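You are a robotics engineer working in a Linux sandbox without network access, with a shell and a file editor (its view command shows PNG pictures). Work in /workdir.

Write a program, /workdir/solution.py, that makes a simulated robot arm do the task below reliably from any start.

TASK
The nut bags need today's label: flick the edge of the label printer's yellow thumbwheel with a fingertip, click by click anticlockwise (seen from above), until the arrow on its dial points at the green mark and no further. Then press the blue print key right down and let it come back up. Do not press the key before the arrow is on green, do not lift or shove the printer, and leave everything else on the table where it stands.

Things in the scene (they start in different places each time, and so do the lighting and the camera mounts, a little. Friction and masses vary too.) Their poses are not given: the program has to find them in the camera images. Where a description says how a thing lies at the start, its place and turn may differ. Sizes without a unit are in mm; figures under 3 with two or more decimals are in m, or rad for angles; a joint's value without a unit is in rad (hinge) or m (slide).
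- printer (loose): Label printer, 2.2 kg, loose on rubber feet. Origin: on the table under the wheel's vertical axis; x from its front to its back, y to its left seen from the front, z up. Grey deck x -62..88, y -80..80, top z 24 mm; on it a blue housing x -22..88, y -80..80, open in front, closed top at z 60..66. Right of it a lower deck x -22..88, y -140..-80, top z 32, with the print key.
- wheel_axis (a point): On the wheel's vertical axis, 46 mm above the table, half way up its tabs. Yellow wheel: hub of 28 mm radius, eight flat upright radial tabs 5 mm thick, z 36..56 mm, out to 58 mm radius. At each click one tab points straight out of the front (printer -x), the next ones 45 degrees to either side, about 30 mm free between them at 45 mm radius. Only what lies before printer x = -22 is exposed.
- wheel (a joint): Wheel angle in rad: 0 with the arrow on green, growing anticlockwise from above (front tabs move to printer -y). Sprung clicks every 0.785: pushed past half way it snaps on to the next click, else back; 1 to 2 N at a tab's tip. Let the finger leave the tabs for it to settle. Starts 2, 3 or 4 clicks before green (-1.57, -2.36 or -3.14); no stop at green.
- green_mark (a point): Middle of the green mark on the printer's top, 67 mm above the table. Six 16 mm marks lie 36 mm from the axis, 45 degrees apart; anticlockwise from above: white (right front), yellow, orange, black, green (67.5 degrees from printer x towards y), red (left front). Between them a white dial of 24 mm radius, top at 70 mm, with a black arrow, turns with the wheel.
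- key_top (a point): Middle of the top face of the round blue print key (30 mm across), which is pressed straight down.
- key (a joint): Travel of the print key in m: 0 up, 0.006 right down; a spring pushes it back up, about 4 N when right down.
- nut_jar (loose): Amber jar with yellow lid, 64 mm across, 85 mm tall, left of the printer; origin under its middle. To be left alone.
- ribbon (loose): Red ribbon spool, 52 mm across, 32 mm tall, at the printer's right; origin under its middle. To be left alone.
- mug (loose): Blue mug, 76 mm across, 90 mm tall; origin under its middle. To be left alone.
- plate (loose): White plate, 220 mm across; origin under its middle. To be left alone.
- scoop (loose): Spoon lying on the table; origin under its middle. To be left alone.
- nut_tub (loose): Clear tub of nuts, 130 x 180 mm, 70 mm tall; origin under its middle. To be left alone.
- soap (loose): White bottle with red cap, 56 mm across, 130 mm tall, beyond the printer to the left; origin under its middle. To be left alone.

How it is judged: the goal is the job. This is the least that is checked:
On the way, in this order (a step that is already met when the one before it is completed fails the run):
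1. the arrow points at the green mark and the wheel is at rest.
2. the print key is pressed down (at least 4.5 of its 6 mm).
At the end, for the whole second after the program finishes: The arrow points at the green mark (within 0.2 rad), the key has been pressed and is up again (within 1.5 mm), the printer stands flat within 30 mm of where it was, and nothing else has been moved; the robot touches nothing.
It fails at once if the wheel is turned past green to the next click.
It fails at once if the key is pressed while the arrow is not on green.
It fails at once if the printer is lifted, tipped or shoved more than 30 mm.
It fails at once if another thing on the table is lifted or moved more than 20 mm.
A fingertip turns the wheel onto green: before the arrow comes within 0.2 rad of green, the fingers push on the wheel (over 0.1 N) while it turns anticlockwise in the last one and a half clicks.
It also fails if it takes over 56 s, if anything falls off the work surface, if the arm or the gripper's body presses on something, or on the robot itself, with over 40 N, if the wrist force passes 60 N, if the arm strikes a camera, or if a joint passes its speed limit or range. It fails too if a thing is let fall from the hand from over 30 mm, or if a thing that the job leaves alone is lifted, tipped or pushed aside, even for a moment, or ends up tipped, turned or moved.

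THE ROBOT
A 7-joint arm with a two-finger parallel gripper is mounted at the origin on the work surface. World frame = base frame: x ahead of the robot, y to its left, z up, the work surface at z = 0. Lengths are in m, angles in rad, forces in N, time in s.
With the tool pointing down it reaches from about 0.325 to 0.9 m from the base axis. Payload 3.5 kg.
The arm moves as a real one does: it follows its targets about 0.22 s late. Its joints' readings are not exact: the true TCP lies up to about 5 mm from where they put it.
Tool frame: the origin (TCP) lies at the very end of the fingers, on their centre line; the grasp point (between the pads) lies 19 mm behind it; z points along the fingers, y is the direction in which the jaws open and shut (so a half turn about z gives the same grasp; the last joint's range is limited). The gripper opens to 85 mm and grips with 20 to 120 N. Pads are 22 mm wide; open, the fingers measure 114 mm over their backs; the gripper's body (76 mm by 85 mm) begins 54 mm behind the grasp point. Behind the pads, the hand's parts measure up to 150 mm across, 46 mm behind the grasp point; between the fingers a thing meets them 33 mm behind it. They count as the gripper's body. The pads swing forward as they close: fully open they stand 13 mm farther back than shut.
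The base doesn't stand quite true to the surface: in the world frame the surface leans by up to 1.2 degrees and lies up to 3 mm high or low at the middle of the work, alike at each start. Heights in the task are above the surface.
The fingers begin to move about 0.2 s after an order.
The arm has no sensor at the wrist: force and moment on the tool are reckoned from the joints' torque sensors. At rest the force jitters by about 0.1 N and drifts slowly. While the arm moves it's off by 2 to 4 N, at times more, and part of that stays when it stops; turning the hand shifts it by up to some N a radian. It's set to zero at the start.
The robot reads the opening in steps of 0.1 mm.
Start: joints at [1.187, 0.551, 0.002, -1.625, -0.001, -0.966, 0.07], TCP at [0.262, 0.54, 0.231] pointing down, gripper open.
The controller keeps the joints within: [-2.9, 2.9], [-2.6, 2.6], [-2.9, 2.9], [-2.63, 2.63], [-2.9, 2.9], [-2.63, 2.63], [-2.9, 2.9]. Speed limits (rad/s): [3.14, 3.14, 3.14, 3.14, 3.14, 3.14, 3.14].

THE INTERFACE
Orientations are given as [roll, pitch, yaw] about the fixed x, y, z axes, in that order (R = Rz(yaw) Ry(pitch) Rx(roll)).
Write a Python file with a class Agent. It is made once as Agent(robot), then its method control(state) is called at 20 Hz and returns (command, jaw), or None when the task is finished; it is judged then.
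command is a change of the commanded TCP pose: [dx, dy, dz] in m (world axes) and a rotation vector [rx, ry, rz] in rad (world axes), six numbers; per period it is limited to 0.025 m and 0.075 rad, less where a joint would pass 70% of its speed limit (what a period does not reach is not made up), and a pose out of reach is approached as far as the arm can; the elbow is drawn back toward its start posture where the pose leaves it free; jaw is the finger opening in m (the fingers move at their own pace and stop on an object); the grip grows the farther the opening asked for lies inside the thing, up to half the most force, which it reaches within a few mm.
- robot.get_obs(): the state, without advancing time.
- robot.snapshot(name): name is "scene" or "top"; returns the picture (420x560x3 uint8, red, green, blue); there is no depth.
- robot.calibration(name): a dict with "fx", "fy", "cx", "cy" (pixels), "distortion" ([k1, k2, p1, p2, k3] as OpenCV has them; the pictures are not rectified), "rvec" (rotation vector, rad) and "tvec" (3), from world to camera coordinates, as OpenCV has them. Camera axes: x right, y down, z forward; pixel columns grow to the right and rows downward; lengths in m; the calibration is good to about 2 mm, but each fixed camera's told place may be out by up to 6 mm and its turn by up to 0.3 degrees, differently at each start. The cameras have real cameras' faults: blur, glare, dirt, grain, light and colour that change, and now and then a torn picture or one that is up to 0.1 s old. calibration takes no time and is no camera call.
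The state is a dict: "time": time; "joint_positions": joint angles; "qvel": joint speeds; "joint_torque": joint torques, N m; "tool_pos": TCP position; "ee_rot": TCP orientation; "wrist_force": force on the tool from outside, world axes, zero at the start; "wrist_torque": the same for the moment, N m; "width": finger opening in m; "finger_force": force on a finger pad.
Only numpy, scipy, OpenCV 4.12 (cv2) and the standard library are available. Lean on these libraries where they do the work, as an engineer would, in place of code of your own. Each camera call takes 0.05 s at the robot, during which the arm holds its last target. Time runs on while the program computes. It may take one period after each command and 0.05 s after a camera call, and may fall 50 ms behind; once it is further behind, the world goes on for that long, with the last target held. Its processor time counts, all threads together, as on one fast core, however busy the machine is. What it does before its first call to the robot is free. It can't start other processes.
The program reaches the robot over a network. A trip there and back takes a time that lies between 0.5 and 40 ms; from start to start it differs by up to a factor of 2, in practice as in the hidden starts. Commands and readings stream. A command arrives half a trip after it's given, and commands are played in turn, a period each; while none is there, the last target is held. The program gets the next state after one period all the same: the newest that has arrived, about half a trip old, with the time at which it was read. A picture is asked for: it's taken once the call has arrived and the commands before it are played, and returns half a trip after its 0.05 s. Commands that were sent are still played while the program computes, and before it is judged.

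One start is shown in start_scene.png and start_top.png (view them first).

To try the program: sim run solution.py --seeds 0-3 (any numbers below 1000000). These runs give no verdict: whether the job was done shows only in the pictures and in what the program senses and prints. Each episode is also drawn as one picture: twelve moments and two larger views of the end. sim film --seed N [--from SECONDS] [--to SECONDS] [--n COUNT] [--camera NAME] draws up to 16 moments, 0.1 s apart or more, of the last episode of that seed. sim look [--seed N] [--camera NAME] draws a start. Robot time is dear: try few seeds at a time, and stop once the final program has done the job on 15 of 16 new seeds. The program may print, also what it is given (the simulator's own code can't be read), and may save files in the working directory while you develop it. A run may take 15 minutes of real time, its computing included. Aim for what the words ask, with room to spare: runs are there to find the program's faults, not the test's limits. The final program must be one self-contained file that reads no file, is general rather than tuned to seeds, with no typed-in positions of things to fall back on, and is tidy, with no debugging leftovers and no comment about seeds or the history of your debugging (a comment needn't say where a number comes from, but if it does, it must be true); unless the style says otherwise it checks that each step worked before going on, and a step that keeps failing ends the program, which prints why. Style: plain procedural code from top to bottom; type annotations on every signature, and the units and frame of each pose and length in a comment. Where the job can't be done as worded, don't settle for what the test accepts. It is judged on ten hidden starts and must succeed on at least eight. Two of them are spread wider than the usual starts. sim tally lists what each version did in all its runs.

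View /workdir/start_scene.png

View /workdir/start_top.png

```bash
cd /workdir; ls -la; sim --help; sim run --help; sim look --help; nproc; python3 -c "import cv2,scipy;print(cv2.__version__)"
```

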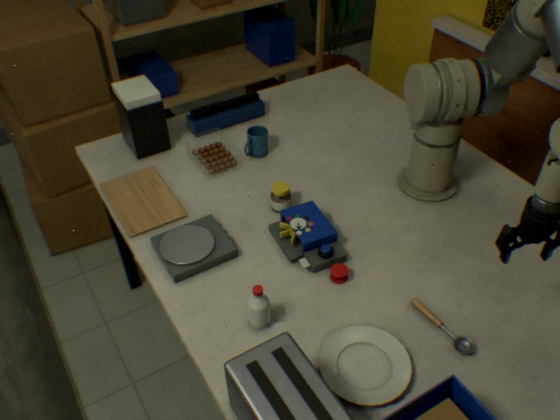

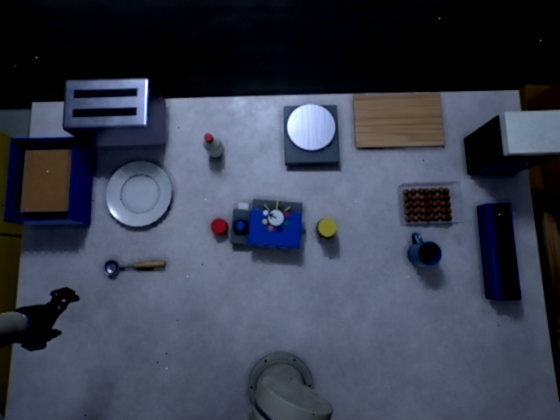

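```text
total 540
drwxr-xr-x  3 agent agent   4096 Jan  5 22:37 .
drwxr-xr-x 23 root  root    4096 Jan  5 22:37 ..
drwxr-xr-x  2 agent agent   4096 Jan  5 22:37 pics
-rw-r--r--  1 agent agent 318766 Jan  1  1970 start_scene.png
-rw-r--r--  1 agent agent 217861 Jan  1  1970 start_top.png
usage: sim [-h] {run,look,film,tally} ...

positional arguments:
  {run,look,film,tally}

options:
  -h, --help            show this help message and exit
usage: sim run [-h] [--seeds SEEDS] [--film] program

positional arguments:
  program

options:
  -h, --help     show this help message and exit
  --seeds SEEDS
  --film
usage: sim look [-h] [--seed SEED] [--camera CAMERA]

options:
  -h, --help       show this help message and exit
  --seed SEED
  --camera CAMERA
4
4.12.0
```

```bash
cd /workdir; mkdir -p data; cat > probe.py <<'E'
import numpy as np, pickle, time, os
class Agent:
    def __init__(s, robot):
        s.r=robot
    def control(s, st):
        d={'st':st}
        for n in ('top','scene'):
            d[n]=[s.r.snapshot(n) for i in range(6)]
            d[n+'_cal']=s.r.calibration(n)
        print(st, d['top_cal'], d['scene_cal'], os.getcwd())
        pickle.dump(d,open('data/p_%d.pkl'%time.time_ns(),'wb'))
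        return None
E
time sim run probe.py --seeds 0-5; ls data pics
```

```text
seed 0: ran (2.1 s)
  peaks (forces smoothed over 0.04 s; joint_speed as a share of its limit): {'wrist_N': 0.13, 'joint_speed': 0.0}
  printed:
    {'time': 0.0, 'joint_positions': array([ 1.18709442e+00,  5.51419893e-01,  3.39954061e-03, -1.62456477e+00,
            1.79174579e-04, -9.65524506e-01,  7.03140989e-02]), 'qvel': array([-0.00392695, -0.00046151, -0.00308367,  0.00055221, -0.00032511,
            0.00142918,  0.00016726]), 'joint_torque': array([-1.19388701e+00, -6.99373417e+01, -6.08042143e+00,  1.88912128e+01,
           -1.30280161e+00, -6.24243360e-02,  2.13515222e-02]), 'tool_pos': array([0.26067951, 0.54052327, 0.23109043]), 'ee_rot': array([-3.13966301e+00,  4.91456827e-05,  1.11992157e+00]), 'wrist_force': array([0., 0., 0.]), 'wrist_torque': array([-0.0014874 , -0.0009621 , -0.00223728]), 'finger_force': 0.0, 'width': 0.085405} {'fx': 370.37, 'fy': 370.37, 'cx': 279.5, 'cy': 209.5, 'distortion': array([-0.05,  0.06,  0.  ,  0.  ,  0.  ]), 'rvec': array([ 2.13360451, -2.14924909,  0.16568708]), 'tvec': array([-0.02050784,  0.57103534,  1.12027201])} {'fx': 537.7166666666667, 'fy': 537.7166666666667, 'cx': 285.21666666666664, 'cy': 222.56666666666666, 'distortion': array([-0.0057,  0.    ,  0.    ,  0.    ,  0.    ]), 'rvec': array([ 0.71016299,  2.6022867 , -1.0940642 ]), 'tvec': array([ 0.47214657, -0.14405725,  1.83665042])} /workdir
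seed 1: ran (2.22 s)
  peaks (forces smoothed over 0.04 s; joint_speed as a share of its limit): {'wrist_N': 0.13, 'joint_speed': 0.0}
  printed:
    {'time': 0.0, 'joint_positions': array([ 1.18710328e+00,  5.51428015e-01,  3.38718054e-03, -1.62457359e+00,
            1.81678232e-04, -9.65501063e-01,  7.02965808e-02]), 'qvel': array([-3.77685080e-03, -8.03067066e-05, -1.12530894e-03,  1.44020013e-03,
           -1.96261730e-04,  6.50035114e-04,  4.61331142e-04]), 'joint_torque': array([-1.19077071e+00, -6.99141534e+01, -6.06927401e+00,  1.89188158e+01,
           -1.28214583e+00, -5.35184309e-02,  2.09884569e-02]), 'tool_pos': array([0.2606807 , 0.54052351, 0.23108361]), 'ee_rot': array([-3.13966694e+00,  4.23429951e-05,  1.11993597e+00]), 'wrist_force': array([0., 0., 0.]), 'wrist_torque': array([ 0.00220777, -0.00505128,  0.00149447]), 'finger_force': 0.0, 'width': 0.085405} {'fx': 370.37, 'fy': 370.37, 'cx': 279.5, 'cy': 209.5, 'distortion': array([-0.05,  0.06,  0.  ,  0.  ,  0.  ]), 'rvec': array([ 2.11269679, -2.15636339,  0.16910743]), 'tvec': array([0.00183542, 0.56702369, 1.139284  ])} {'fx': 537.7166666666667, 'fy': 537.7166666666667, 'cx': 285.21666666666664, 'cy': 222.56666666666666, 'distortion': array([-0.0057,  0.    ,  0.    ,  0.    ,  0.    ]), 'rvec': array([ 0.72871125,  2.59287902, -1.0951996 ]), 'tvec': array([ 0.46949709, -0.16086464,  1.80204169])} /workdir
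seed 2: ran (2.1 s)
  peaks (forces smoothed over 0.04 s; joint_speed as a share of its limit): {'wrist_N': 0.13, 'joint_speed': 0.0}
  printed:
    {'time': 0.0, 'joint_positions': array([ 1.18711521e+00,  5.51428319e-01,  3.39288078e-03, -1.62456560e+00,
            1.72035639e-04, -9.65493953e-01,  7.03024874e-02]), 'qvel': array([-0.00226062,  0.00032924, -0.00161843, -0.00019611, -0.00032298,
            0.00012629,  0.00014404]), 'joint_torque': array([-1.19430534e+00, -6.99354376e+01, -6.10393065e+00,  1.88909599e+01,
           -1.29644895e+00, -6.08505838e-02, -3.73021528e-03]), 'tool_pos': array([0.2606767 , 0.54053423, 0.23108604]), 'ee_rot': array([-3.13967083e+00,  2.72237693e-05,  1.11995231e+00]), 'wrist_force': array([0., 0., 0.]), 'wrist_torque': array([ 0.00055602,  0.00290079, -0.00157988]), 'finger_force': 0.0, 'width': 0.085405} {'fx': 370.37, 'fy': 370.37, 'cx': 279.5, 'cy': 209.5, 'distortion': array([-0.05,  0.06,  0.  ,  0.  ,  0.  ]), 'rvec': array([ 2.16814752, -2.13193018,  0.19585508]), 'tvec': array([-0.0326255 ,  0.57343536,  1.14488736])} {'fx': 537.7166666666667, 'fy': 537.7166666666667, 'cx': 285.21666666666664, 'cy': 222.56666666666666, 'distortion': array([-0.0057,  0.    ,  0.    ,  0.    ,  0.    ]), 'rvec': array([ 0.74885421,  2.59737548, -1.11960817]), 'tvec': array([ 0.49217608, -0.16128174,  1.83622201])} /workdir
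seed 3: ran (2.18 s)
  peaks (forces smoothed over 0.04 s; joint_speed as a share of its limit): {'wrist_N': 0.13, 'joint_speed': 0.0}
  printed:
    {'time': 0.0, 'joint_positions': array([ 1.18710661e+00,  5.51426724e-01,  3.38402860e-03, -1.62456660e+00,
            1.93606718e-04, -9.65505733e-01,  7.03052821e-02]), 'qvel': array([-2.79642286e-03,  5.31823060e-04, -2.43613762e-03,  4.28795927e-05,
           -8.20275050e-04, -7.53661003e-04,  1.01774737e-05]), 'joint_torque': array([-1.17076324e+00, -6.99255354e+01, -6.09182433e+00,  1.88697832e+01,
           -1.29705180e+00, -4.73915529e-02,  2.58279398e-02]), 'tool_pos': array([0.26067809, 0.54052645, 0.23108627]), 'ee_rot': array([-3.13965855e+00,  3.93465660e-05,  1.11992113e+00]), 'wrist_force': array([0., 0., 0.]), 'wrist_torque': array([-0.00146937, -0.00204269, -0.00312362]), 'finger_force': 0.0, 'width': 0.085405} {'fx': 370.37, 'fy': 370.37, 'cx': 279.5, 'cy': 209.5, 'distortion': array([-0.05,  0.06,  0.  ,  0.  ,  0.  ]), 'rvec': array([ 2.17438629, -2.12608264,  0.12587461]), 'tvec': array([-0.0107165 ,  0.55172782,  1.16109916])} {'fx': 537.7166666666667, 'fy': 537.7166666666667, 'cx': 285.21666666666664, 'cy': 222.56666666666666, 'distortion': array([-0.0057,  0.    ,  0.    ,  0.    ,  0.    ]), 'rvec': array([ 0.73113216,  2.59896262, -1.10859479]), 'tvec': array([ 0.4960838 , -0.15131363,  1.82825169])} /workdir
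seed 4: ran (2.16 s)
  peaks (forces smoothed over 0.04 s; joint_speed as a share of its limit): {'wrist_N': 0.13, 'joint_speed': 0.0}
  printed:
    {'time': 0.0, 'joint_positions': array([ 1.18710537e+00,  5.51428389e-01,  3.39037806e-03, -1.62455950e+00,
            1.83527023e-04, -9.65506337e-01,  7.02860491e-02]), 'qvel': array([-3.19726938e-03, -4.92221181e-04, -2.70481048e-03,  7.94293065e-04,
           -4.26596003e-04, -3.34724045e-04,  7.51608083e-06]), 'joint_torque': array([-1.18598384e+00, -6.99542039e+01, -6.10029806e+00,  1.88952123e+01,
           -1.30760041e+00, -3.03237502e-02, -9.34756120e-03]), 'tool_pos': array([0.26067981, 0.5405309 , 0.23108757]), 'ee_rot': array([-3.13966316e+00,  3.41165582e-05,  1.11995025e+00]), 'wrist_force': array([0., 0., 0.]), 'wrist_torque': array([ 0.00580187, -0.00416715,  0.00623055]), 'finger_force': 0.0, 'width': 0.085405} {'fx': 370.37, 'fy': 370.37, 'cx': 279.5, 'cy': 209.5, 'distortion': array([-0.05,  0.06,  0.  ,  0.  ,  0.  ]), 'rvec': array([ 2.13900918, -2.11713747,  0.15724926]), 'tvec': array([-0.01120298,  0.57027363,  1.1417716 ])} {'fx': 537.7166666666667, 'fy': 537.7166666666667, 'cx': 285.21666666666664, 'cy': 222.56666666666666, 'distortion': array([-0.0057,  0.    ,  0.    ,  0.    ,  0.    ]), 'rvec': array([ 0.74958388,  2.57926485, -1.11522282]), 'tvec': array([ 0.45394749, -0.15220845,  1.85045079])} /workdir
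seed 5: ran (2.13 s)
  peaks (forces smoothed over 0.04 s; joint_speed as a share of its limit): {'wrist_N': 0.13, 'joint_speed': 0.0}
  printed:
    {'time': 0.0, 'joint_positions': array([ 1.18710728e+00,  5.51418991e-01,  3.38807352e-03, -1.62458012e+00,
            1.85210667e-04, -9.65517473e-01,  7.02833648e-02]), 'qvel': array([-0.00340396, -0.00094629, -0.00192143,  0.00053621, -0.00036782,
           -0.00142371, -0.00058761]), 'joint_torque': array([-1.17631209e+00, -6.99598360e+01, -6.07904568e+00,  1.88591097e+01,
           -1.31178478e+00, -6.66093432e-02,  3.08142885e-02]), 'tool_pos': array([0.26067411, 0.54051749, 0.23108665]), 'ee_rot': array([-3.13966457e+00,  5.64332770e-05,  1.11995198e+00]), 'wrist_force': array([0., 0., 0.]), 'wrist_torque': array([-0.00049032,  0.00131245,  0.00210386]), 'finger_force': 0.0, 'width': 0.085405} {'fx': 370.37, 'fy': 370.37, 'cx': 279.5, 'cy': 209.5, 'distortion': array([-0.05,  0.06,  0.  ,  0.  ,  0.  ]), 'rvec': array([ 2.13493503, -2.16653148,  0.17873801]), 'tvec': array([-0.01298456,  0.56091645,  1.13576935])} {'fx': 537.7166666666667, 'fy': 537.7166666666667, 'cx': 285.21666666666664, 'cy': 222.56666666666666, 'distortion': array([-0.0057,  0.    ,  0.    ,  0.    ,  0.    ]), 'rvec': array([ 0.66857401,  2.60677278, -1.10581569]), 'tvec': array([ 0.5087851 , -0.1189825 ,  1.81714939])} /workdir
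6 run
data:
p_1799188679562202058.pkl
p_1799188679564662400.pkl
p_1799188680093432653.pkl
p_1799188680541389127.pkl
p_1799188685899393997.pkl
p_1799188686362066758.pkl

pics:

real	0m14.687s
user	0m0.019s
sys	0m0.011s
```

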